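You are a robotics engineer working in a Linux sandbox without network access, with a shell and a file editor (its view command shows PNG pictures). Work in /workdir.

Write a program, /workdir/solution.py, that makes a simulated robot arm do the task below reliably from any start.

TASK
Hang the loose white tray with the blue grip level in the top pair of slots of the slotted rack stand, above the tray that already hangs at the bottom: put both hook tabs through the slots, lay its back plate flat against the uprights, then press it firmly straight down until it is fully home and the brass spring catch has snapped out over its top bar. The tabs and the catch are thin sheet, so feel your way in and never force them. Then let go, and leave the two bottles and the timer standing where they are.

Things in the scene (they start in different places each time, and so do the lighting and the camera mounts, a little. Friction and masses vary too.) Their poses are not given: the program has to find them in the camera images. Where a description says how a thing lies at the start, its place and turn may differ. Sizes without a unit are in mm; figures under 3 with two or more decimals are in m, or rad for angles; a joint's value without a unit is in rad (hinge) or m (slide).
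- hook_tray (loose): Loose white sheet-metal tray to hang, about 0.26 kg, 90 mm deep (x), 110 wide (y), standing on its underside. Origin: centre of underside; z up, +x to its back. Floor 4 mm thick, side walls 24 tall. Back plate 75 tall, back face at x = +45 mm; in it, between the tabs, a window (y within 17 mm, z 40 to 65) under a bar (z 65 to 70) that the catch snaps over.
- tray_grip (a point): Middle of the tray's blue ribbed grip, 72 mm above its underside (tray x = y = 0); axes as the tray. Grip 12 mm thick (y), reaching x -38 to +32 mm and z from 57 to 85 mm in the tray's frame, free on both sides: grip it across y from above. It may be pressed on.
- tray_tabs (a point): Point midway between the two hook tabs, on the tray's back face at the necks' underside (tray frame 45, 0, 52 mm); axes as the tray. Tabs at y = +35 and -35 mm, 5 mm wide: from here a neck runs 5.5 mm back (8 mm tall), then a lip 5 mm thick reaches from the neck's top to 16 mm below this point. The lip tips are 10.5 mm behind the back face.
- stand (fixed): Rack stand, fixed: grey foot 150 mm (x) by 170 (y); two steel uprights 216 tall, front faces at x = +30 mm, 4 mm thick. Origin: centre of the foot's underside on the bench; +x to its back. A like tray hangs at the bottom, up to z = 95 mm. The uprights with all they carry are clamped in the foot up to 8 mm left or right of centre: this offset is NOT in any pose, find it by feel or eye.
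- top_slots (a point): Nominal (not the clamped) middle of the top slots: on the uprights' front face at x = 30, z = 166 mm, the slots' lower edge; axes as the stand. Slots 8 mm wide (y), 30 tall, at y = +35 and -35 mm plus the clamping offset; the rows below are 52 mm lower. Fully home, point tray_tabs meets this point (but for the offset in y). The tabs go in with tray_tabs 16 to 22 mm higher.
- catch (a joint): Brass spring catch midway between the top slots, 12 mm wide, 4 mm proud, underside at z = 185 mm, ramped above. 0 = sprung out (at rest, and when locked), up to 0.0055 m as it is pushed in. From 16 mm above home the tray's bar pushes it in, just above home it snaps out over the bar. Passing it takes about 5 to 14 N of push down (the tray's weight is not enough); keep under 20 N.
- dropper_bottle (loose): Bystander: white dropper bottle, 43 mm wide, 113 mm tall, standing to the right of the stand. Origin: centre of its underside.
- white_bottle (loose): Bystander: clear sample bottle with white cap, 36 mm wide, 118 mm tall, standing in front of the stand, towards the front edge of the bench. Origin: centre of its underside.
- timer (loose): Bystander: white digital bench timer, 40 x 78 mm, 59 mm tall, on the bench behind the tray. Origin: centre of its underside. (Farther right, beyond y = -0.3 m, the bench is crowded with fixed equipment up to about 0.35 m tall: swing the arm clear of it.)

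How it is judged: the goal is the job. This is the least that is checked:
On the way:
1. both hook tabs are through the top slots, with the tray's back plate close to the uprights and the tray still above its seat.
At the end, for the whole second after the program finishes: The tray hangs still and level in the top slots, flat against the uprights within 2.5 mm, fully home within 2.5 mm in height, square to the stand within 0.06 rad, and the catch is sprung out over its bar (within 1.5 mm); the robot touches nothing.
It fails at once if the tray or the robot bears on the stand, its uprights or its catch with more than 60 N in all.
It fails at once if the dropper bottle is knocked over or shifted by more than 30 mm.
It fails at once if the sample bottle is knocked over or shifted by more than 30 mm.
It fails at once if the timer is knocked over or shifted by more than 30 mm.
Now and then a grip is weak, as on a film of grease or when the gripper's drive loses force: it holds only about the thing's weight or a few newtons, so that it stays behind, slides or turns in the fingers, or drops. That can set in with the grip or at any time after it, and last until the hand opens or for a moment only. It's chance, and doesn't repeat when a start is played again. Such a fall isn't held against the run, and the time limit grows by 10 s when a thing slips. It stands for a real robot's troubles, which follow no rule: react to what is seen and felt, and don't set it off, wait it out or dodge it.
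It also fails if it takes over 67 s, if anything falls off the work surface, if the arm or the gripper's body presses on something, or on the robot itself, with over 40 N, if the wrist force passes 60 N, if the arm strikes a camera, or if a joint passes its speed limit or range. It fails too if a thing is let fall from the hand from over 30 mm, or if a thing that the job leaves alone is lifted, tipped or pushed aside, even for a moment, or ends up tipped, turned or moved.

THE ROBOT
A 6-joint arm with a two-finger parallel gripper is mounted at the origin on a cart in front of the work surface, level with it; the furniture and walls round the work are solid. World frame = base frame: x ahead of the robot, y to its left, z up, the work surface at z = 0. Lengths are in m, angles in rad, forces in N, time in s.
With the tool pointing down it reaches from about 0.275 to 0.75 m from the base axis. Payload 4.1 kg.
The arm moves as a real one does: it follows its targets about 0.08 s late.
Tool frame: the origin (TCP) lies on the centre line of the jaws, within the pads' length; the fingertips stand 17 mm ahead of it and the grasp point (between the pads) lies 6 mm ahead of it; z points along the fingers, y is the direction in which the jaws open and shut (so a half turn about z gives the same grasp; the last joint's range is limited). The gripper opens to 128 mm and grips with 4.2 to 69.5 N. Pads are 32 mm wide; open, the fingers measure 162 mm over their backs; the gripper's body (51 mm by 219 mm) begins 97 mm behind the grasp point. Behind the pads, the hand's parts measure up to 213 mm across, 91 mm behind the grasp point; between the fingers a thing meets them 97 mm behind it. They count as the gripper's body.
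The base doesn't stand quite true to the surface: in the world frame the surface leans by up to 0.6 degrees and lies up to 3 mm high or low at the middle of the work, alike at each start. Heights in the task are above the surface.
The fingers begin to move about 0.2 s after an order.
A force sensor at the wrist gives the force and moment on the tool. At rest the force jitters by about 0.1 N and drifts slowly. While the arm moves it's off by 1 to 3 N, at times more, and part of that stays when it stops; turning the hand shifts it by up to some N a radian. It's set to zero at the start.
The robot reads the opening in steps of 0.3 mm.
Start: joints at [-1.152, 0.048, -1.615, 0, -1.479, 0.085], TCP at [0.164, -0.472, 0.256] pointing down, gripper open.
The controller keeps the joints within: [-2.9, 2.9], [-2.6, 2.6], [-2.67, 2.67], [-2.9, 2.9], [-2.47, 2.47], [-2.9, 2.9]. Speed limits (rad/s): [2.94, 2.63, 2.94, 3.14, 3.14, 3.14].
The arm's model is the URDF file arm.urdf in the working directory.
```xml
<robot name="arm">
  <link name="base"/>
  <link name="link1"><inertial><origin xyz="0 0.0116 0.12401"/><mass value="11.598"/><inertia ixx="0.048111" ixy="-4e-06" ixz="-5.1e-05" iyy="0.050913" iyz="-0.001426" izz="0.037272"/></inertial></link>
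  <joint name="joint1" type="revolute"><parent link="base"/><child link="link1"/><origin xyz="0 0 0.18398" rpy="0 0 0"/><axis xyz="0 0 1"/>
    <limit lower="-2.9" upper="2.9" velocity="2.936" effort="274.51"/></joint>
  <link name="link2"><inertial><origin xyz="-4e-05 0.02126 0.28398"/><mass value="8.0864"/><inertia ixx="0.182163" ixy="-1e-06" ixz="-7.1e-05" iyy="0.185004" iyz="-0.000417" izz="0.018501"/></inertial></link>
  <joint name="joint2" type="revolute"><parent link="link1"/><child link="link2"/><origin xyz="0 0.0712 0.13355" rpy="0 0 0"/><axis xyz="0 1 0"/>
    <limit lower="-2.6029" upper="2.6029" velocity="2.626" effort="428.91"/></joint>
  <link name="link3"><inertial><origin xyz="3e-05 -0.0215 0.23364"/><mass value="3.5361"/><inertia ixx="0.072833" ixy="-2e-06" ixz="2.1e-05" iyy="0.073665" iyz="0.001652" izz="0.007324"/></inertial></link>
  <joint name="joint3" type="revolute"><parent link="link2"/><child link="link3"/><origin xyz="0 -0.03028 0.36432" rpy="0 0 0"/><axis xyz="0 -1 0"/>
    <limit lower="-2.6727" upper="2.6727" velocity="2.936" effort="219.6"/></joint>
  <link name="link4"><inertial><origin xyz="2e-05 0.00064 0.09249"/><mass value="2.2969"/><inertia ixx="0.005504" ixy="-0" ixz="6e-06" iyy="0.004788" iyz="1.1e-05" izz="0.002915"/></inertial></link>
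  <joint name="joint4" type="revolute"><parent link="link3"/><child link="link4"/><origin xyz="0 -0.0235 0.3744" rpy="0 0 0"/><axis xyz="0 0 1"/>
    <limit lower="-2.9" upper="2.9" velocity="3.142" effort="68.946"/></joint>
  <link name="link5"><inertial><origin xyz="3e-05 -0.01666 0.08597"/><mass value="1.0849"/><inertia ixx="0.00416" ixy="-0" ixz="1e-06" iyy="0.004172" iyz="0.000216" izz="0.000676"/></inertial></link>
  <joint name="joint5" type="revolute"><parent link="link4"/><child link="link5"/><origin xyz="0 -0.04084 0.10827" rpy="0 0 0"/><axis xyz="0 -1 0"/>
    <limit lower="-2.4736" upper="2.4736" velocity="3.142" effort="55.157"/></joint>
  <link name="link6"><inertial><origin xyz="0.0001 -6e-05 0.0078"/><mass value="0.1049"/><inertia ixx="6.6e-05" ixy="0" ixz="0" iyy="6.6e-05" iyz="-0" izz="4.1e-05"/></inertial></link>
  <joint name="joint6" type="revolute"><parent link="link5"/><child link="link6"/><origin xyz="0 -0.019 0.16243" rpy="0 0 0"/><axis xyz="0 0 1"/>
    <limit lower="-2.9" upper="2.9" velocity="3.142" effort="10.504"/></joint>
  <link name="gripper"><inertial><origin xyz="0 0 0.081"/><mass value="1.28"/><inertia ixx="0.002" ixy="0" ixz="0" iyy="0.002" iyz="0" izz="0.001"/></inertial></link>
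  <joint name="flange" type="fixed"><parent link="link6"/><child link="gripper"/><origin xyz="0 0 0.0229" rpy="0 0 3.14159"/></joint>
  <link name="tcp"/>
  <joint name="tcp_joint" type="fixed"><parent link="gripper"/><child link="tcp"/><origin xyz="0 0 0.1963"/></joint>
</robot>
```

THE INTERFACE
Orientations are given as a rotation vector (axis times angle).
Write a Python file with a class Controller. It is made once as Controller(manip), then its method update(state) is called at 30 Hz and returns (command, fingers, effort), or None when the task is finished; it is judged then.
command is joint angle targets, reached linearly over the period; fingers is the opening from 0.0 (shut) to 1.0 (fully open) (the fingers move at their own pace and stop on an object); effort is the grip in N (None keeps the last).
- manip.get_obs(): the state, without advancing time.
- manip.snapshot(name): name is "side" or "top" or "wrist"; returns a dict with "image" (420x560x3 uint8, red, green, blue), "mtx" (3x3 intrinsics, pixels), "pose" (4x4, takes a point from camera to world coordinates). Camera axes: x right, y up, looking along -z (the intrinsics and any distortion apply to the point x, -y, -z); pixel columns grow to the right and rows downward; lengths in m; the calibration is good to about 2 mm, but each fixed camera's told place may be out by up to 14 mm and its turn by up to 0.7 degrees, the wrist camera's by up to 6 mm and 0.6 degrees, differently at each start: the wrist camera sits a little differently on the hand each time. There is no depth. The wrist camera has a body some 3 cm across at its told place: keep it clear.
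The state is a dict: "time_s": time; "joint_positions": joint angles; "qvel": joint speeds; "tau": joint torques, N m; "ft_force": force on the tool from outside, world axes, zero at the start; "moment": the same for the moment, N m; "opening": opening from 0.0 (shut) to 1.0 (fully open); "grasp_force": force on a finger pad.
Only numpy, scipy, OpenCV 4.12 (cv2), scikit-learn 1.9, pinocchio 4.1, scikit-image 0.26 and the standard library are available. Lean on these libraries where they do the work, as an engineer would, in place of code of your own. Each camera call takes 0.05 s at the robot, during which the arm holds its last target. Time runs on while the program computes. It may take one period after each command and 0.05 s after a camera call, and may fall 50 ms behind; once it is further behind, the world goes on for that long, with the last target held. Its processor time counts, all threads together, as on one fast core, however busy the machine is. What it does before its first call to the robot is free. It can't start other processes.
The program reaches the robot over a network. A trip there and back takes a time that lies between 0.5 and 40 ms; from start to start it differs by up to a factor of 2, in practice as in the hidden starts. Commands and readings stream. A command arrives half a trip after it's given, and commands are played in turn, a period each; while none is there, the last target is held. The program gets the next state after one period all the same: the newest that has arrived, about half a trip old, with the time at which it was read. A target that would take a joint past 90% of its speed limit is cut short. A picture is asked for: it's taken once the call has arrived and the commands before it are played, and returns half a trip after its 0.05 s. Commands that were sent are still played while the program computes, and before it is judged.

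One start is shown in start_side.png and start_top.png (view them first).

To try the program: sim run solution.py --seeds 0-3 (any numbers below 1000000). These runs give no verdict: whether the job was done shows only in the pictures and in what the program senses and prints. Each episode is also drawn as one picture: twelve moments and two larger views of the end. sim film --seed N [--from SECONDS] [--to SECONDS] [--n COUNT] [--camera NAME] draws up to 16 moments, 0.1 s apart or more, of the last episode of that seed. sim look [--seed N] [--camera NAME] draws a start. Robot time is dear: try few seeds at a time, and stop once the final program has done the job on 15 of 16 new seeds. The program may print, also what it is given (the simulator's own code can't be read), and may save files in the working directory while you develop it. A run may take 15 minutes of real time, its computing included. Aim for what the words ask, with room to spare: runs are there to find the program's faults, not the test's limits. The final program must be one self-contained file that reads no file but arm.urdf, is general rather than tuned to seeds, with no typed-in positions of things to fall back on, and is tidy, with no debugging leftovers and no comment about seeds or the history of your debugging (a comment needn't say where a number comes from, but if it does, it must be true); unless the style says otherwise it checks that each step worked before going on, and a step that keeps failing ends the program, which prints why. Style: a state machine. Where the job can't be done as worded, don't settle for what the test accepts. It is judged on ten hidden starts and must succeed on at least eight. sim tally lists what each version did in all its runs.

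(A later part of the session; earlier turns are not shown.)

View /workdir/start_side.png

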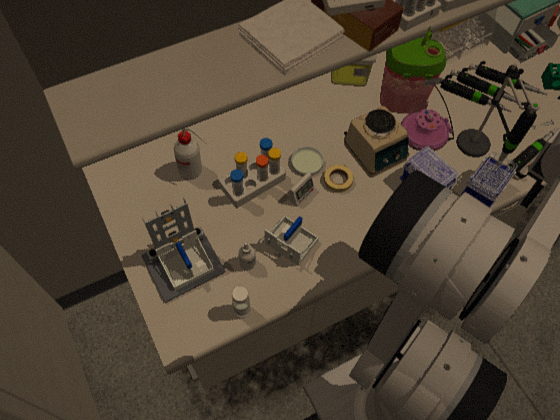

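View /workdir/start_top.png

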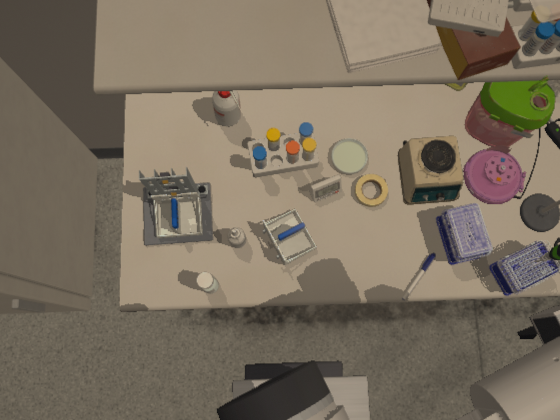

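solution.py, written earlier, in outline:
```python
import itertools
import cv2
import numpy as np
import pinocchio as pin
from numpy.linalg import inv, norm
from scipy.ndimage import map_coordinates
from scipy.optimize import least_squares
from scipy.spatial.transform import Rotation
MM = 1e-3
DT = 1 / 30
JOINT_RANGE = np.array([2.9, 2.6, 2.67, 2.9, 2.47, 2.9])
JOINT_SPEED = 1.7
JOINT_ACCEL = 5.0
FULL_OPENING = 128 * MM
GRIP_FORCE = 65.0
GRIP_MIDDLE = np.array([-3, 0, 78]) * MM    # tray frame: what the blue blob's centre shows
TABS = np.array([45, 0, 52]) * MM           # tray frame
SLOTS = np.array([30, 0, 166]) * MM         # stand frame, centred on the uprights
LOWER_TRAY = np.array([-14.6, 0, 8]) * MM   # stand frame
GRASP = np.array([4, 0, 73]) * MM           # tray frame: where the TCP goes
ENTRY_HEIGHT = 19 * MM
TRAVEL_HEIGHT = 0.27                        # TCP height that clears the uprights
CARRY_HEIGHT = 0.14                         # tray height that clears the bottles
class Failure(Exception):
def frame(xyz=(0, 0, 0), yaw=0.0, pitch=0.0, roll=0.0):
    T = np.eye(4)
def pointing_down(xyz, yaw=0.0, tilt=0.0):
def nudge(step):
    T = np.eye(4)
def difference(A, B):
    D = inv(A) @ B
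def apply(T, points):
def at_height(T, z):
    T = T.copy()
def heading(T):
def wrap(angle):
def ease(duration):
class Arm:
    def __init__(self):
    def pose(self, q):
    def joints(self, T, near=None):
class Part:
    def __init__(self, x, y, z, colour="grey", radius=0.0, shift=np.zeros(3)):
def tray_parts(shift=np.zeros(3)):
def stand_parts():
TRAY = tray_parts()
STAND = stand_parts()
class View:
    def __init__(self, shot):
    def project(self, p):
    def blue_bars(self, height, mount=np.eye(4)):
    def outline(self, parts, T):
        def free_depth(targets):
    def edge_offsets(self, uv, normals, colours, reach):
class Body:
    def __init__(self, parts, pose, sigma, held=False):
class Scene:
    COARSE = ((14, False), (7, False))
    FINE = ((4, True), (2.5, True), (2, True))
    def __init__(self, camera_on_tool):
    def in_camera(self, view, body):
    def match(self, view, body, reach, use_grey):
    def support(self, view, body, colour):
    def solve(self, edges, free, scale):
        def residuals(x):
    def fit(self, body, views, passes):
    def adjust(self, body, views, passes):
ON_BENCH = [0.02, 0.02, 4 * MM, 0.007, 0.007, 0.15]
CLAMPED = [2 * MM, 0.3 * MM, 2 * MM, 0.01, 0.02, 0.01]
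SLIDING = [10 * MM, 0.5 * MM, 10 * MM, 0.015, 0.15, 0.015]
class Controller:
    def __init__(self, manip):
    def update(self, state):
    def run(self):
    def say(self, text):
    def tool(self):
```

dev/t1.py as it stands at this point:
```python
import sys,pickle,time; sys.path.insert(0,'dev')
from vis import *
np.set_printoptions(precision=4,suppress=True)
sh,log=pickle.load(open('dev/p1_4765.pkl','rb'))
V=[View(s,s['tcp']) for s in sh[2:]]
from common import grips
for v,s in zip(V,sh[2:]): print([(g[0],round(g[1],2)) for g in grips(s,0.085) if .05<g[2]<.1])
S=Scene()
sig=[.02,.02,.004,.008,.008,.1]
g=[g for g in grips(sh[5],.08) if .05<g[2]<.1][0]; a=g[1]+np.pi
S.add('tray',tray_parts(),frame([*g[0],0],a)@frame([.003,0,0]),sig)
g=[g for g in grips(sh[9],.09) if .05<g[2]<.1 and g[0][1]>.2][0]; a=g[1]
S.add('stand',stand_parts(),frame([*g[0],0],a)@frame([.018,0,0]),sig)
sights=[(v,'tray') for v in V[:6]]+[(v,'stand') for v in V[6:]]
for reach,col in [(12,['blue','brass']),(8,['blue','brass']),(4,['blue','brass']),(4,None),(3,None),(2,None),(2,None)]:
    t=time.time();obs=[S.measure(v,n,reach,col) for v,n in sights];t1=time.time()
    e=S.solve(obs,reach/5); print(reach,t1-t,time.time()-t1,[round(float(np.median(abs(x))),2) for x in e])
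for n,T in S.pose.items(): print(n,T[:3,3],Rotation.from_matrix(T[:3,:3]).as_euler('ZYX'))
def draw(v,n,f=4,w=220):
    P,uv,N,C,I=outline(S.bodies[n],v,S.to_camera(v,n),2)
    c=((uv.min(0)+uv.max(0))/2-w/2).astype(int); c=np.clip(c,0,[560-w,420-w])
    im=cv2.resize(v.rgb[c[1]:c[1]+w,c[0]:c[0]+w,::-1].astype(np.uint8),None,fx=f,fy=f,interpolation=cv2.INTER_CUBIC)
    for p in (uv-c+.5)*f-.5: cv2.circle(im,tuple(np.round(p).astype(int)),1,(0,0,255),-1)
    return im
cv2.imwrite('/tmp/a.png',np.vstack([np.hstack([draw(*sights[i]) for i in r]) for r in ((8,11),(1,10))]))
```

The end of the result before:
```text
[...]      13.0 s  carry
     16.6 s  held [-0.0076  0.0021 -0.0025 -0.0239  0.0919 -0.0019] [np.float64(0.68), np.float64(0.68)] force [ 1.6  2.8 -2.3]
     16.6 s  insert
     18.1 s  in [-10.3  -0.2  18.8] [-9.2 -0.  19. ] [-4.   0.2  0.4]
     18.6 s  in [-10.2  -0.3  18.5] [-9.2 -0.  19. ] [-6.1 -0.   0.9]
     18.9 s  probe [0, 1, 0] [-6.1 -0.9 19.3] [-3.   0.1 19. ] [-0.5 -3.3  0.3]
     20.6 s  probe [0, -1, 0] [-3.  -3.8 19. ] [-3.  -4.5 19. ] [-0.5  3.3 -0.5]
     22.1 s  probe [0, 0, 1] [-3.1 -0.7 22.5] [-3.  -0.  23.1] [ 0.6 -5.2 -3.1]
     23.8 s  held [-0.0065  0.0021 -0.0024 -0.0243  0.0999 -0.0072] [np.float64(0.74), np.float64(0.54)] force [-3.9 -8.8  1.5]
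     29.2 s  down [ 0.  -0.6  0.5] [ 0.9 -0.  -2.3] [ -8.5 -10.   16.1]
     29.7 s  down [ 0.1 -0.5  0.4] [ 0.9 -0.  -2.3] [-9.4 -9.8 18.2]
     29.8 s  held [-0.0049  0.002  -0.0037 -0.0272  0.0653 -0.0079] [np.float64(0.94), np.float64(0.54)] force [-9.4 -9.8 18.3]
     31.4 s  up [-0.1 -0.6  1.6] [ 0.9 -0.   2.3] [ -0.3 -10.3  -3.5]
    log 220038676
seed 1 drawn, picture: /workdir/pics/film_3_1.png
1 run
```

```bash
cd /workdir; cat > dev/lib.py <<'E'
import sys,pickle,glob,os; sys.path.insert(0,'.')
from solution import *
np.set_printoptions(suppress=True,linewidth=170,precision=4)
def load(n): return pickle.load(open(f'dev/log/{n}.pkl','rb'))
def draw(sc,v,b,f=3,w=280,dots=True):
    P,uv,N,C=v.outline(b.parts,sc.in_camera(v,b))
    c=((uv.min(0)+uv.max(0))/2-w/2).astype(int); c=np.clip(c,0,[560-w,420-w])
    im=cv2.resize(v.rgb[c[1]:c[1]+w,c[0]:c[0]+w,::-1].astype(np.uint8),None,fx=f,fy=f,interpolation=cv2.INTER_CUBIC)
    if dots:
      for p in (uv-c+.5)*f-.5: cv2.circle(im,tuple(np.round(p).astype(int)),1,(0,0,255),-1)
    return im
def grid(I,n,path='/tmp/a.png'):
    I=list(I)
    while len(I)%n: I.append(np.zeros_like(I[0]))
    cv2.imwrite(path,np.vstack([np.hstack(I[i:i+n]) for i in range(0,len(I),n)]))
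def sheet(d,path='/tmp/b.png'):
    I=[]
    for s in d['shots'][1:]:
        im=s['image'][...,::-1].copy(); cv2.putText(im,'%.1f'%s['t'],(5,410),0,.8,(0,255,255),2); I.append(cv2.resize(im,None,fx=.8,fy=.8,interpolation=cv2.INTER_AREA))
    grid(I,4,path)
E
python - <<'E'
exec(open('dev/lib.py').read())
d=load(220038676); sheet(d)
sc=Scene(d['X']); sc.mount.pose=d['mount']
V=[View(s) for s in d['shots'][2:]]
st=Body(STAND,d['stand'],ON_BENCH); tr=Body(TRAY,d['tray'],ON_BENCH); h=Body(TRAY,d['held'],CLAMPED,True)
grid([draw(sc,V[0],st,w=200),draw(sc,V[1],st,w=200),draw(sc,V[2],st,w=200),draw(sc,V[3],tr,w=200),draw(sc,V[4],tr,w=200),draw(sc,V[5],h,w=200)],3)
E
```

View /tmp/a.png

View /tmp/b.png

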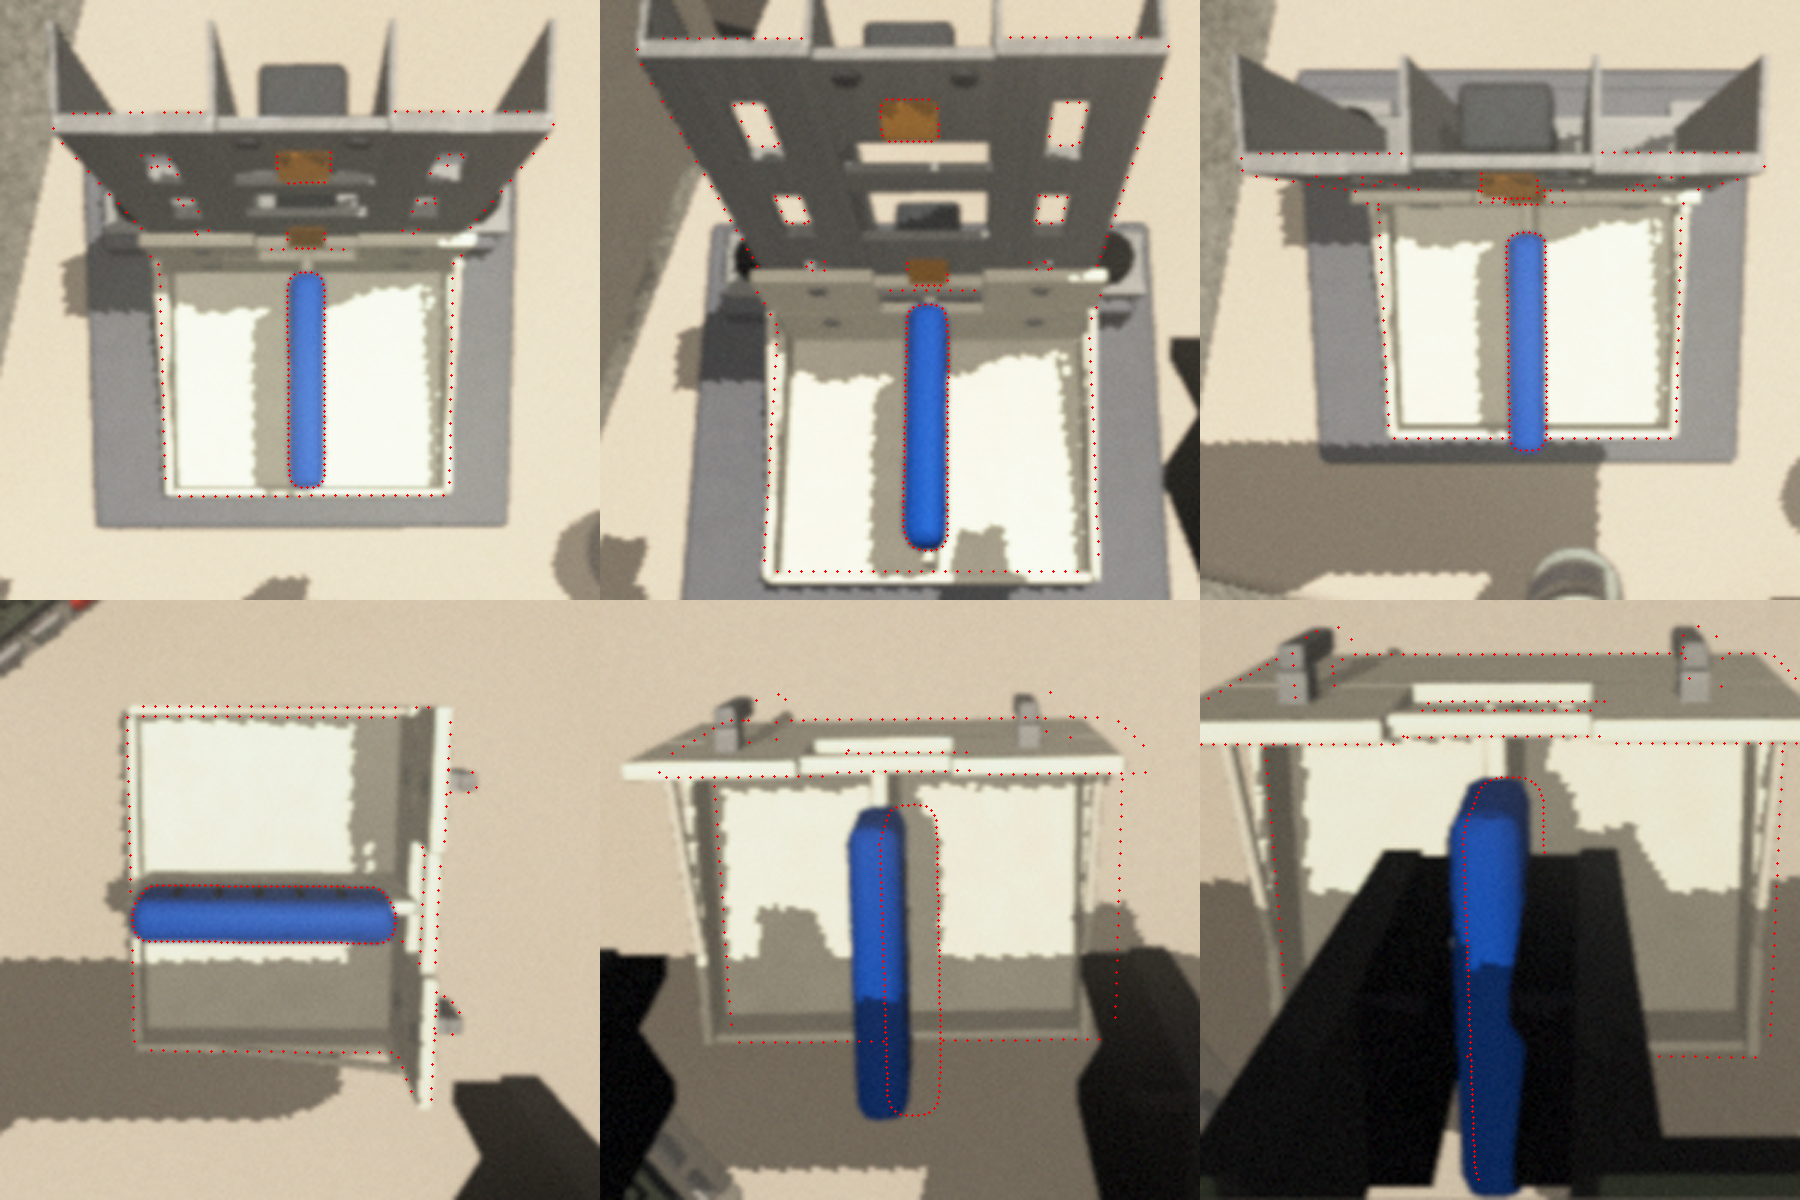

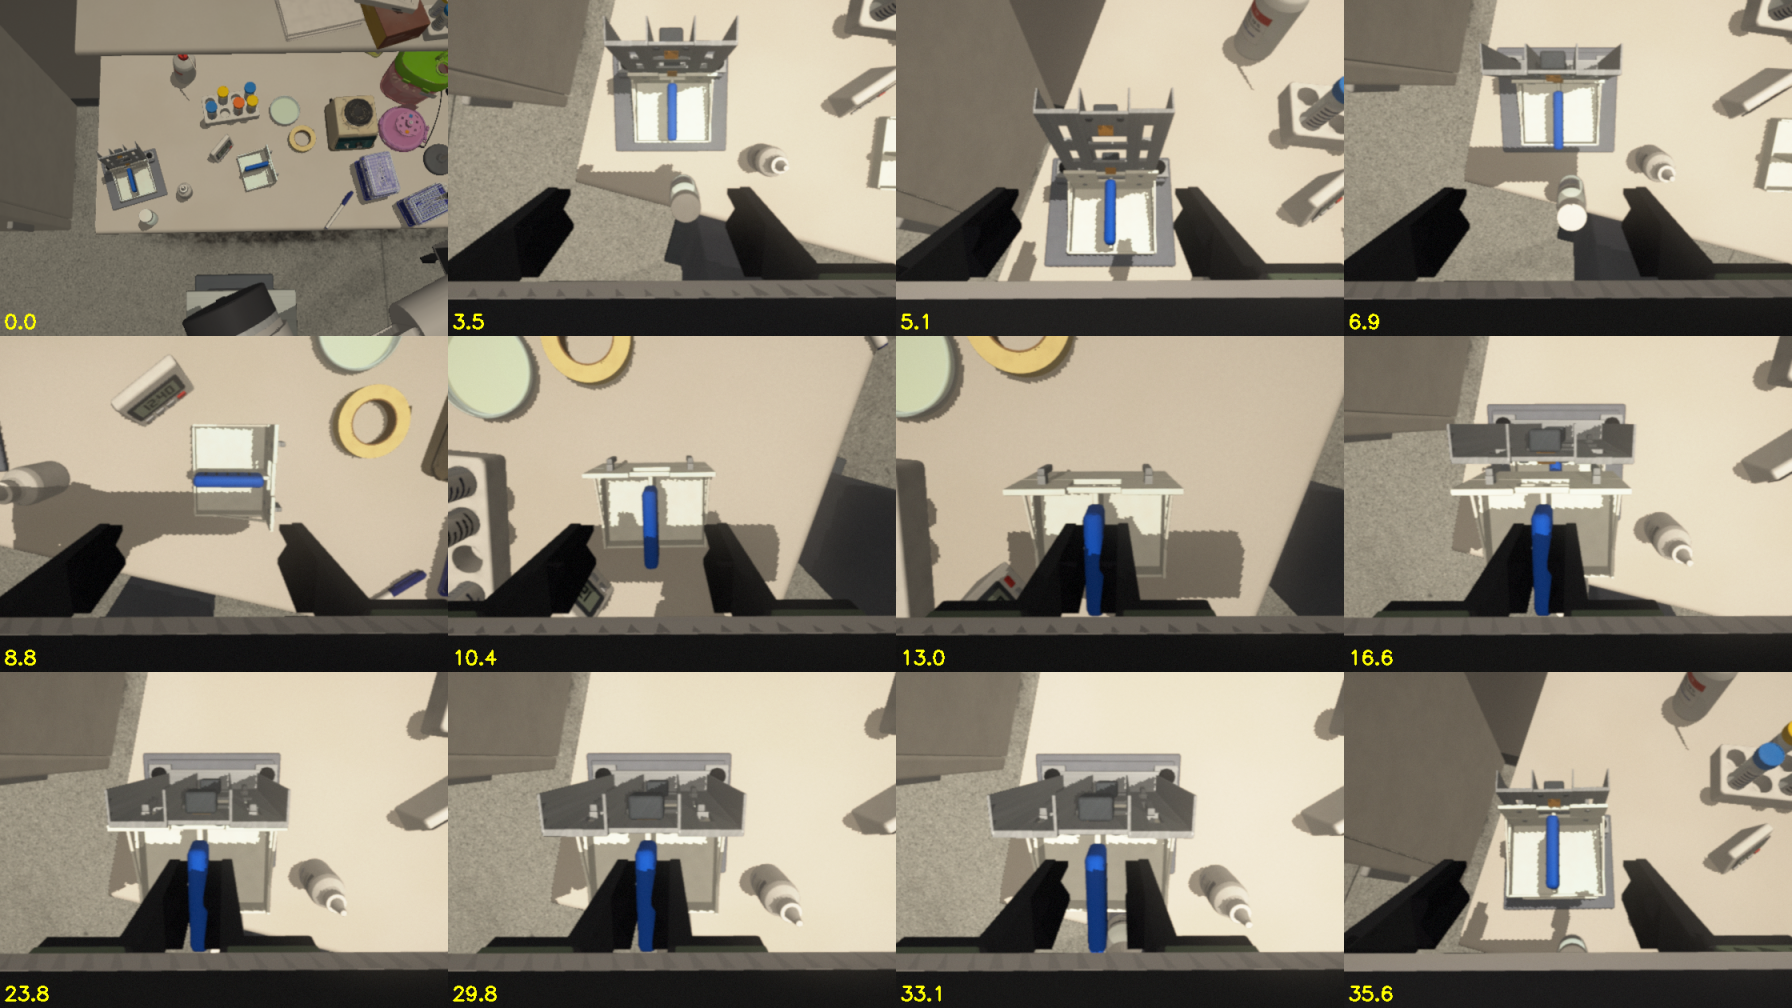

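```bash
cd /workdir; cat >> dev/lib.py <<'E'
def trace(d,t0,t1,step=3):
    arm=Arm(); S=d['stand']; H=d['held']; z=None
    for l in d['log'][::step]:
        if t0<=l['time_s']<=t1:
            if z is None: z=l['ft_force']; zm=l['moment']
            a=(apply(inv(S)@arm.pose(l['joint_positions'])@H,TABS)-SLOTS)/MM; c=(apply(inv(S)@arm.pose(l['cmd'])@H,TABS)-SLOTS)/MM
            print('%.2f'%l['time_s'],a.round(1),c.round(1),(S[:3,:3].T@(l['ft_force']-z)).round(1),(S[:3,:3].T@(l['moment']-zm)).round(2),'%.1f %.1f'%(l['opening']*128,l['grasp_force']))
E
python - <<'E'
exec(open('dev/lib.py').read())
d=load(220038676); trace(d,10.4,17,5); print(); trace(d,16.7,33,4)
E
```

```text
10.78 [-106.3 -405.6  -46.7] [-106.4 -405.6  -47.7] [0. 0. 0.] [0. 0. 0.] 76.9 0.0
10.94 [-104.9 -406.1  -47.4] [-106.5 -405.6  -59.3] [0.2 0.3 1.3] [ 0.01 -0.    0.  ] 76.6 0.0
11.11 [-104.5 -406.1  -61.6] [-106.6 -405.5  -82.1] [-0.3 -0.1  1.3] [ 0.01 -0.01 -0.01] 50.1 0.0
11.28 [-107.8 -405.2  -89. ] [-106.8 -405.5 -103.5] [ 0.3  0.6 -0.1] [ 0.01 -0.   -0.  ] 44.9 0.0
11.44 [-109.2 -404.8 -109.7] [-106.8 -405.5 -112.3] [-0.4 -0.5 -1.1] [ 0.01 -0.    0.01] 44.9 0.0
11.61 [-107.8 -405.2 -114. ] [-106.8 -405.5 -112.5] [-0.3  0.  -0.3] [-0.01 -0.01  0.  ] 44.9 0.0
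11.78 [-106.4 -405.7 -111.8] [-106.8 -405.5 -112.5] [0.1 0.1 0.1] [ 0.01 -0.01 -0.  ] 44.9 0.0
11.94 [-106.2 -405.7 -111.4] [-106.8 -405.5 -112.5] [-0.1 -0.1  0. ] [-0.   -0.01 -0.02] 44.9 0.0
12.11 [-106.2 -405.7 -111.4] [-106.8 -405.5 -112.5] [-0.2 -0.2  0. ] [-0.   -0.    0.01] 44.9 0.0
12.28 [-106.2 -405.7 -111.4] [-106.8 -405.5 -112.5] [-0.1 -0.2 -0. ] [ 0.01 -0.   -0.01] 30.2 0.0
12.44 [-106.  -405.8 -111.4] [-106.8 -405.5 -112.5] [-1.3  0.2  3. ] [ 0.07  0.1  -0.01] 11.8 65.0
12.61 [-106.  -405.8 -111.3] [-106.9 -405.5 -109.2] [-1.2  0.2  2.7] [0.06 0.05 0.02] 11.8 65.0
12.78 [-108.4 -405.1 -107.8] [-106.9 -405.5 -100.5] [-0.9 -0.  -2.8] [ 0.05  0.07 -0.01] 11.8 65.0
12.94 [-104.5 -406.3  -97.6] [-106.9 -405.5 -100.5] [ 1.  -0.1 -1. ] [ 0.   -0.09  0.01] 11.8 65.0
13.34 [-107.4 -405.4 -100.9] [-107.  -405.4  -93.1] [ 0.6 -0.1 -2.5] [ 0.02 -0.06 -0.  ] 11.8 65.0
13.51 [-110.9 -404.5  -91.9] [-107.3 -405.4  -59.8] [-0.5  0.1 -4.5] [0.04 0.03 0.  ] 11.8 65.0
13.68 [-110.1 -404.8  -52.4] [-107.7 -405.4  -12.9] [ 0.  -0.6 -3.2] [ 0.03 -0.01  0.  ] 11.8 65.0
13.84 [-107.  -405.9   -1.4] [-107.9 -405.4   20.4] [ 0.5 -0.3 -2. ] [ 0.02 -0.01  0.  ] 11.8 65.0
14.01 [-104.9 -406.6   29. ] [-108.  -405.4   27.8] [ 0.3 -0.6 -0.2] [ 0.01 -0.03 -0.01] 11.8 65.0
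14.18 [-107.6 -405.6   28.4] [-106.1 -403.6   27.8] [ 0.4 -0.1 -1.6] [ 0.02 -0.01 -0.  ] 11.8 65.0
14.34 [-106.5 -402.4   25.1] [ -96.1 -393.2   27.8] [-0.4 -0.5 -1.8] [-0.04  0.01 -0.01] 11.8 65.0
14.51 [ -94.2 -389.7   25. ] [ -78.8 -370.    27.7] [ 0.4  0.6 -3.2] [-0.05 -0.   -0.01] 11.8 65.0
14.68 [ -76.3 -363.7   25. ] [ -62.2 -336.6   27.6] [ 2.   0.4 -2.4] [-0.02 -0.03  0.01] 11.8 65.0
14.84 [ -61.  -328.9   24.9] [ -53.1 -303.6   27.5] [ 1.8  1.9 -1.6] [ 0.03 -0.04  0.03] 11.8 65.0
15.01 [ -53.6 -297.6   24.9] [ -48.1 -276.5   27.6] [ 1.3  1.6 -1.6] [ 0.03 -0.03  0.06] 11.8 65.0
15.18 [ -48.4 -269.9   25.1] [ -33.6 -222.8   28. ] [ 0.2 -0.4 -3.1] [-0.32  0.08  0.06] 11.8 65.0
15.34 [ -32.3 -209.8   26.4] [ -20.4 -133.1   28.2] [ 1.4 -0.7 -3.2] [-0.31 -0.07  0.04] 11.8 65.0
15.51 [ -20.9 -114.1   26.1] [-23.  -45.4  28. ] [ 3.4  4.1 -2. ] [ 0.08 -0.16  0.06] 11.8 65.0
15.68 [-26.4 -29.6  24.7] [-29.6  -3.3  27.7] [ 0.7  6.7 -3.1] [ 0.39 -0.02  0.04] 11.8 65.0
15.84 [-32.5   2.5  24.2] [-29.1   0.   27. ] [ 0.7  4.8 -2.7] [0.3  0.05 0.05] 11.8 65.0
16.01 [-28.8  -1.3  25.2] [-17.1   0.   19.7] [-0.   1.5 -1.9] [-0.07  0.15  0.04] 11.8 65.0
16.18 [-14.7  -2.1  19.7] [-16.  -0.  19.] [ 2.5  3.2 -2.2] [-0.01 -0.21  0.05] 11.8 65.0
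16.34 [-15.9  -1.8  15.7] [-16.  -0.  19.] [ 1.3  2.5 -2.7] [-0.01 -0.01  0.05] 11.8 65.0
16.51 [-16.2  -0.5  19.8] [-16.  -0.  19.] [ 1.1  2.5 -2.3] [0.   0.   0.05] 11.8 65.0
16.75 [-16.2  -0.1  20.2] [-16.  -0.  19.] [ 1.3  2.8 -2.2] [ 0.   -0.    0.04] 11.8 65.0
16.92 [-16.2  -0.1  20.1] [-15.2  -0.   19. ] [ 1.3  2.5 -2.2] [-0.02  0.01  0.05] 11.8 65.0

16.72 [-16.2  -0.1  20.2] [-16.  -0.  19.] [0. 0. 0.] [0. 0. 0.] 11.8 65.0
16.85 [-16.2  -0.1  20.2] [-15.5  -0.   19. ] [-0.1 -0.1  0. ] [ 0.   -0.01  0.01] 11.8 65.0
16.98 [-15.8   0.1  20. ] [-14.8  -0.   19. ] [-0.3 -0.2  0.3] [0.   0.01 0.  ] 11.8 65.0
17.12 [-14.9   0.5  19.5] [-14.2  -0.   19. ] [ 0.  -0.2 -0. ] [-0.   -0.01  0.  ] 11.8 65.0
17.25 [-14.2   0.6  18.9] [-13.5  -0.   19. ] [ 0.  -0.1 -0.1] [ 0.01 -0.01  0.01] 11.8 65.0
17.38 [-13.5   0.3  18.9] [-12.8  -0.   19. ] [-0.  -0.1 -0.3] [ 0.01 -0.01  0.  ] 11.8 65.0
17.52 [-12.8   0.1  19.1] [-12.2  -0.   19. ] [ 0.1 -0.2 -0. ] [-0.01 -0.01  0.01] 11.8 65.0
17.65 [-12.1   0.   19.1] [-11.5  -0.   19. ] [-0.2 -0.2 -0.1] [-0.  0.  0.] 11.8 65.0
17.78 [-11.5   0.   19. ] [-10.8  -0.   19. ] [0.1 0.  0. ] [-0.    0.    0.02] 11.8 65.0
17.92 [-10.8   0.   19. ] [-10.2  -0.   19. ] [ 0.2 -0.   0. ] [ 0.01 -0.02  0.01] 11.8 65.0
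18.05 [-10.4  -0.1  18.9] [-9.5 -0.  19. ] [-1.9  0.2  0.2] [ 0.05  0.41 -0.03] 11.8 65.0
18.18 [-10.3  -0.2  18.7] [-9.2 -0.  19. ] [-5.1  0.2  0.8] [ 0.08  1.14 -0.09] 11.8 65.0
18.32 [-10.2  -0.3  18.5] [-9.2 -0.  19. ] [-6.3  0.   1. ] [ 0.03  1.41 -0.1 ] 11.8 65.0
18.45 [-10.2  -0.3  18.5] [-9.2 -0.  19. ] [-6.3  0.   0.9] [ 0.03  1.39 -0.1 ] 11.8 65.0
18.58 [-10.2  -0.3  18.5] [-9.2 -0.  19. ] [-6.1 -0.2  1. ] [ 0.02  1.4  -0.1 ] 11.8 65.0
18.72 [-10.2  -0.3  18.5] [-6.1 -0.  19. ] [-6.1 -0.   0.9] [ 0.02  1.4  -0.09] 11.8 65.0
18.85 [-8.3 -0.7 18.9] [-3.   0.1 19. ] [-1.2 -3.4  0.6] [-0.95  0.25 -0.2 ] 11.8 65.0
18.98 [-1.9 -0.7 19.3] [-3.  0. 19.] [-0.  -4.5  0.5] [-1.14  0.02 -0.21] 11.8 65.0
19.12 [-2.3 -0.8 18.3] [-3.  -0.2 19. ] [ 0.1 -2.1 -0.2] [-0.45 -0.09 -0.09] 11.8 65.0
19.25 [-3.  -0.9 18.8] [-3.  -0.6 19. ] [ 0.1 -2.4 -0.1] [-0.52  0.02 -0.09] 11.8 65.0
19.38 [-2.9 -0.8 19.3] [-3. -1. 19.] [-0.  -3.2 -0.4] [-0.76  0.04 -0.15] 11.8 65.0
19.52 [-2.9 -0.9 19.3] [-3.  -1.4 19. ] [ 0.3 -3.   0.5] [-0.7  -0.09 -0.13] 11.8 65.0
19.65 [-3.1 -1.  19. ] [-3.  -1.8 19. ] [ 0.1 -1.2  0.2] [-0.25 -0.02 -0.03] 11.8 65.0
19.78 [-3.1 -1.2 18.9] [-3.  -2.2 19. ] [-0.  -0.4  0.1] [ 0.   -0.01  0.01] 11.8 65.0
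19.92 [-3.1 -1.7 19. ] [-3.  -2.6 19. ] [-0.  -0.2  0.1] [ 0.01 -0.01  0.01] 11.8 65.0
20.05 [-3.1 -2.3 19. ] [-3. -3. 19.] [-0.1 -0.1 -0. ] [ 0.01 -0.    0.  ] 11.8 65.0
20.18 [-3.1 -2.7 18.9] [-3.  -3.4 19. ] [-0.1 -0.2 -0.1] [ 0.01 -0.01 -0.  ] 11.8 65.0
20.32 [-3.1 -3.1 19. ] [-3.  -3.8 19. ] [-0.1 -0.1 -0.2] [-0.  0. -0.] 11.8 65.0
20.45 [-3.1 -3.7 19. ] [-3.  -4.2 19. ] [ 0.2 -0.1 -0.3] [ 0.01 -0.02  0.02] 11.8 65.0
20.58 [-3.  -3.8 19. ] [-3.  -4.3 19. ] [-0.6  3.3 -0.5] [0.81 0.11 0.17] 11.8 65.0
20.72 [-3.  -3.8 19. ] [-3.  -0.2 19. ] [ 0.1  3.2 -0.7] [0.87 0.02 0.22] 11.8 65.0
20.85 [-2.7 -1.4 19.4] [-3.  -0.  19.3] [-0.2  0.  -0.1] [ 0.05 -0.01  0.02] 11.8 65.0
20.98 [-2.7 -0.8 19.4] [-3.  -0.  19.7] [ 0.1 -3.1  0.5] [-0.75 -0.05 -0.13] 11.8 65.0
21.12 [-2.8 -0.9 19.4] [-3.  -0.  20.1] [ 0.3 -2.5 -0.3] [-0.59 -0.08 -0.1 ] 11.8 65.0
21.25 [-3.  -0.8 19.7] [-3.  -0.  20.5] [ 0.2 -3.1 -0.6] [-0.71 -0.01 -0.15] 11.8 65.0
21.38 [-3.  -0.8 20.1] [-3.  -0.  20.9] [ 0.2 -4.3 -0.7] [-1.02 -0.01 -0.2 ] 11.8 65.0
21.52 [-3.1 -0.7 20.5] [-3.  -0.  21.3] [ 0.  -5.3 -1. ] [-1.33  0.   -0.25] 11.8 65.0
21.65 [-3.1 -0.7 21. ] [-3.  -0.  21.7] [ 0.  -5.5 -0.9] [-1.38  0.05 -0.27] 11.8 65.0
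21.78 [-3.1 -0.7 21.5] [-3.  -0.  22.1] [ 0.  -5.5 -1. ] [-1.36  0.04 -0.25] 11.8 65.0
21.92 [-3.1 -0.7 21.8] [-3.  -0.  22.5] [-0.1 -5.5 -0.9] [-1.36  0.04 -0.27] 11.8 65.0
22.05 [-3.1 -0.7 22.2] [-3.  -0.  22.9] [ 0.1 -5.7 -1. ] [-1.36  0.04 -0.27] 11.8 65.0
22.18 [-3.1 -0.7 22.5] [-3.  -0.  22.2] [ 0.9 -5.3 -3.6] [-1.4  -0.04 -0.27] 11.8 65.0
22.32 [-3.1 -0.6 22.4] [-3. -0. 19.] [-1.1 -6.5  0.2] [-1.58  0.25 -0.28] 11.8 65.0
22.45 [-2.9 -0.6 20.4] [-2.6 -0.  19. ] [ 0.5 -7.5  1.1] [-1.8  -0.21 -0.35] 11.8 65.0
22.58 [-3.  -0.7 19.8] [-2.2 -0.  19. ] [-0.5 -7.   1.3] [-1.73  0.08 -0.33] 11.8 65.0
22.72 [-2.7 -0.6 19.6] [-1.8 -0.  19. ] [-1.3 -9.1  0.8] [-2.24  0.27 -0.44] 11.8 65.0
22.85 [-2.5 -0.5 19.5] [-1.4 -0.  19. ] [ -1.3 -10.5   0.8] [-2.57  0.29 -0.51] 11.8 65.0
22.98 [-2.2 -0.5 19.4] [-1. -0. 19.] [ -1.2 -10.2   0.4] [-2.5   0.28 -0.49] 11.8 65.0
23.12 [-1.8 -0.5 19.4] [-0.6 -0.  19. ] [ -1.2 -10.    0.1] [-2.46  0.29 -0.47] 11.8 65.0
23.25 [-1.4 -0.4 19.4] [-0.2 -0.  19. ] [-1.5 -9.9  0.2] [-2.36  0.32 -0.46] 11.8 65.0
23.38 [-1.  -0.4 19.4] [ 0.2 -0.  19. ] [-1.5 -9.8  0.3] [-2.3   0.36 -0.45] 11.8 65.0
23.52 [-0.6 -0.5 19.4] [ 0.6 -0.  19. ] [ -1.4 -10.    0. ] [-2.31  0.35 -0.44] 11.8 65.0
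23.65 [-0.3 -0.4 19.4] [ 0.9 -0.  19. ] [-2.8 -9.6  0.5] [-2.24  0.55 -0.42] 11.8 65.0
23.78 [-0.3 -0.5 19.3] [ 0.9 -0.  18.9] [-4.  -8.9  1.6] [-2.07  0.82 -0.42] 11.8 65.0
24.00 [-0.3 -0.5 19.3] [ 0.9 -0.  18.3] [-4.  -8.8  1.8] [-2.07  0.82 -0.43] 11.8 65.0
24.13 [-0.3 -0.4 19.3] [ 0.9 -0.  17.8] [-3.9 -8.9  2.1] [-2.06  0.78 -0.43] 11.8 65.0
24.27 [-0.3 -0.5 19. ] [ 0.9 -0.  17.3] [-4.5 -9.2  2.8] [-2.13  0.84 -0.43] 11.8 65.0
24.40 [-0.2 -0.4 18.4] [ 0.9 -0.  16.7] [-4.2 -9.3  2.6] [-2.15  0.8  -0.43] 11.8 65.0
24.53 [-0.2 -0.5 17.9] [ 0.9 -0.  16.2] [-4.2 -9.3  2.6] [-2.19  0.78 -0.43] 11.8 65.0
24.67 [-0.2 -0.5 17.3] [ 0.9 -0.  15.7] [-4.1 -9.5  2.7] [-2.23  0.76 -0.42] 11.8 65.0
24.80 [-0.2 -0.5 16.8] [ 0.9 -0.  15.1] [-4.  -9.6  2.7] [-2.25  0.76 -0.43] 11.8 65.0
24.93 [-0.2 -0.5 16.3] [ 0.9 -0.  14.6] [-4.1 -9.8  3.1] [-2.27  0.76 -0.44] 11.8 65.0
25.07 [-0.2 -0.5 15.8] [ 0.9 -0.  14.1] [ -4.4 -10.1   4.1] [-2.31  0.79 -0.44] 11.8 65.0
25.20 [-0.2 -0.5 15.4] [ 0.9 -0.  13.5] [ -4.8 -10.    5.2] [-2.31  0.85 -0.44] 11.8 65.0
25.33 [-0.3 -0.5 15. ] [ 0.9 -0.  13. ] [-5.3 -9.8  6.1] [-2.28  0.94 -0.43] 11.8 65.0
25.47 [-0.3 -0.5 14.5] [ 0.9 -0.  12.5] [-5.7 -9.8  6.1] [-2.28  0.98 -0.44] 11.8 65.0
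25.60 [-0.3 -0.5 14. ] [ 0.9 -0.  11.9] [-5.7 -9.6  6.2] [-2.24  1.   -0.43] 11.8 65.0
25.73 [-0.3 -0.5 13.4] [ 0.9 -0.  11.4] [-5.7 -9.7  6.2] [-2.23  1.04 -0.43] 11.8 65.0
25.87 [-0.3 -0.5 12.9] [ 0.9 -0.  10.9] [-5.9 -9.3  6.2] [-2.2   1.07 -0.43] 11.8 65.0
26.00 [-0.3 -0.5 12.3] [ 0.9 -0.  10.3] [-6.1 -9.3  6.5] [-2.18  1.09 -0.43] 11.8 65.0
26.13 [-0.4 -0.5 11.8] [ 0.9 -0.   9.8] [-6.4 -9.4  6.4] [-2.16  1.13 -0.43] 11.8 65.0
26.27 [-0.4 -0.5 11.3] [ 0.9 -0.   9.3] [-6.4 -9.3  6.5] [-2.13  1.15 -0.43] 11.8 65.0
26.40 [-0.4 -0.6 10.7] [ 0.9 -0.   8.7] [-6.5 -9.2  6.7] [-2.13  1.2  -0.41] 11.8 65.0
26.53 [-0.4 -0.6 10.2] [ 0.9 -0.   8.2] [-6.9 -9.2  6.6] [-2.1   1.21 -0.41] 11.8 65.0
26.67 [-0.4 -0.6  9.7] [ 0.9 -0.   7.7] [-6.9 -9.   7. ] [-2.09  1.25 -0.4 ] 11.8 65.0
26.80 [-0.5 -0.5  9.1] [ 0.9 -0.   7.1] [-7.3 -9.   7.1] [-2.05  1.28 -0.4 ] 11.8 65.0
26.93 [-0.4 -0.6  8.6] [ 0.9 -0.   6.6] [-7.2 -8.8  7.1] [-2.03  1.32 -0.39] 11.8 65.0
27.07 [-0.5 -0.6  8.1] [ 0.9 -0.   6.1] [-7.3 -8.8  7.2] [-2.02  1.33 -0.39] 11.8 65.0
27.20 [-0.7 -0.6  7.2] [ 0.9 -0.   5.5] [-7.  -7.8  3.1] [-1.79  1.43 -0.34] 11.8 65.0
27.33 [-0.8 -0.6  6.3] [ 0.9 -0.   5. ] [-7.  -7.7  3. ] [-1.75  1.45 -0.35] 11.8 65.0
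27.47 [-0.8 -0.6  5.9] [ 0.9 -0.   4.5] [-7.3 -7.8  3. ] [-1.8   1.47 -0.35] 11.8 65.0
27.60 [-0.8 -0.6  5.4] [ 0.9 -0.   3.9] [-7.1 -7.9  3.1] [-1.81  1.46 -0.35] 11.8 65.0
27.73 [-0.8 -0.6  4.8] [ 0.9 -0.   3.4] [-7.3 -8.   3. ] [-1.83  1.44 -0.36] 11.8 65.0
27.87 [-0.8 -0.6  4.3] [ 0.9 -0.   2.9] [-7.3 -7.9  3.1] [-1.84  1.43 -0.37] 11.8 65.0
28.00 [-0.8 -0.7  3.8] [ 0.9 -0.   2.3] [-7.2 -8.1  3.4] [-1.86  1.44 -0.36] 11.8 65.0
28.13 [-0.8 -0.7  3.2] [ 0.9 -0.   1.8] [-6.9 -8.1  3.2] [-1.87  1.41 -0.37] 11.8 65.0
28.27 [-0.8 -0.7  2.6] [ 0.9 -0.   1.3] [-6.8 -8.2  3. ] [-1.86  1.36 -0.38] 11.8 65.0
28.40 [-0.8 -0.7  2.2] [ 0.9 -0.   0.7] [-6.8 -8.4  2.8] [-1.92  1.39 -0.38] 11.8 65.0
28.53 [-0.3 -0.6  1.6] [ 0.9 -0.   0.2] [ -2.  -12.   -1.8] [-2.8   0.59 -0.54] 11.8 65.0
28.67 [-0.  -0.6  1.2] [ 0.9 -0.  -0.3] [ -2.9 -11.1   2.6] [-2.57  0.47 -0.46] 11.8 65.0
28.80 [-0.  -0.6  1. ] [ 0.9 -0.  -0.9] [ -4.2 -10.8   5.9] [-2.59  0.64 -0.46] 11.8 65.0
28.93 [ 0.  -0.6  0.8] [ 0.9 -0.  -1.4] [ -5.6 -10.6   9.4] [-2.64  0.83 -0.47] 11.8 65.0
29.07 [ 0.  -0.6  0.7] [ 0.9 -0.  -1.9] [ -7.  -10.3  12.7] [-2.7   1.   -0.46] 11.8 65.1
29.20 [ 0.  -0.6  0.5] [ 0.9 -0.  -2.3] [ -8.5 -10.1  16.2] [-2.75  1.19 -0.46] 11.8 65.1
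29.33 [ 0.1 -0.5  0.4] [ 0.9 -0.  -2.3] [ -9.4 -10.   18.3] [-2.77  1.27 -0.46] 11.8 65.1
29.47 [ 0.1 -0.5  0.4] [ 0.9 -0.  -2.3] [-9.4 -9.9 18.3] [-2.78  1.27 -0.47] 11.8 65.1
29.60 [ 0.1 -0.5  0.4] [ 0.9 -0.  -2.3] [-9.4 -9.9 18.4] [-2.78  1.26 -0.46] 11.8 65.1
29.73 [ 0.1 -0.6  0.4] [ 0.9 -0.  -2.3] [-9.4 -9.8 18.3] [-2.77  1.27 -0.46] 11.8 65.1
29.94 [ 0.1 -0.5  0.4] [ 0.9 -0.  -2.1] [-9.4 -9.9 18.4] [-2.78  1.27 -0.46] 11.8 65.1
30.07 [ 0.1 -0.6  0.4] [ 0.9 -0.  -1.7] [-9.3 -9.9 18.4] [-2.78  1.28 -0.47] 11.8 65.1
30.21 [ 0.1 -0.6  0.4] [ 0.9 -0.  -1.3] [-9.4 -9.8 18.3] [-2.78  1.28 -0.46] 11.8 65.1
30.34 [ 0.1 -0.6  0.4] [ 0.9 -0.  -0.9] [-8.4 -9.7 15.1] [-2.76  1.13 -0.46] 11.8 65.1
30.48 [ 0.  -0.5  0.5] [ 0.9 -0.  -0.5] [-6.8 -9.6 12. ] [-2.73  0.93 -0.44] 11.8 65.1
30.61 [ 0.  -0.6  0.6] [ 0.9 -0.  -0.1] [-5.7 -9.5  9.4] [-2.7   0.81 -0.44] 11.8 65.1
30.74 [-0.  -0.5  0.7] [ 0.9 -0.   0.3] [ -4.7 -10.    6.6] [-2.68  0.66 -0.44] 11.8 65.1
30.88 [-0.  -0.6  0.9] [ 0.9 -0.   0.7] [ -3.5 -10.2   4.3] [-2.66  0.53 -0.43] 11.8 65.1
31.01 [-0.  -0.6  1. ] [ 0.9 -0.   1.1] [ -2.5 -10.5   2. ] [-2.6   0.42 -0.43] 11.8 65.0
31.14 [-0.1 -0.6  1.1] [ 0.9 -0.   1.5] [ -1.6 -10.5  -0.5] [-2.52  0.31 -0.44] 11.8 65.0
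31.27 [-0.1 -0.6  1.3] [ 0.9 -0.   1.9] [ -0.8 -10.7  -1.9] [-2.43  0.25 -0.45] 11.8 65.0
31.41 [-0.1 -0.6  1.5] [ 0.9 -0.   2.3] [ -0.5 -10.5  -2.4] [-2.4   0.23 -0.46] 11.8 65.0
31.54 [-0.1 -0.6  1.6] [ 0.9 -0.   1.9] [  0.1 -10.1  -5. ] [-2.37  0.18 -0.45] 11.8 65.0
31.68 [-0.1 -0.6  1.6] [ 0.9 -0.   1.5] [  0.1 -10.1  -5.1] [-2.36  0.18 -0.45] 11.8 65.0
31.81 [-0.1 -0.6  1.6] [ 0.9 -0.   1.1] [  0.  -10.1  -4.8] [-2.37  0.2  -0.45] 11.8 65.0
31.94 [-0.1 -0.6  1.5] [ 0.9 -0.   0.7] [ -1.6 -10.3  -0.8] [-2.38  0.37 -0.45] 11.8 65.0
32.08 [-0.1 -0.6  1.4] [ 0.9 -0.   0.3] [ -2.5 -10.7   1.7] [-2.49  0.46 -0.46] 11.8 65.0
32.21 [-0.1 -0.6  1.3] [ 0.9 -0.  -0.1] [ -3.1 -11.1   2.9] [-2.56  0.52 -0.47] 11.8 65.0
32.34 [-0.  -0.6  1. ] [ 0.9 -0.  -0.2] [ -3.5 -10.8   4.6] [-2.57  0.55 -0.45] 11.8 65.0
32.48 [-0.  -0.6  1. ] [ 0.9 -0.  -0.2] [ -3.7 -10.9   5.3] [-2.58  0.57 -0.46] 11.8 65.0
32.61 [1.2 1.  1. ] [ 0.9 -0.  -0.2] [ 0.  -0.   2.5] [ 0.02 -0.03  0.  ] 26.5 0.0
32.74 [1.2 1.  0.8] [ 0.9 -0.  -0.2] [-0.1 -0.4  2.6] [-0.01 -0.02  0.01] 39.2 0.0
32.88 [1.  0.9 0.3] [ 0.9 -0.  -0.2] [-0.2 -0.1  2.7] [ 0.02 -0.01 -0.01] 40.0 0.0
```

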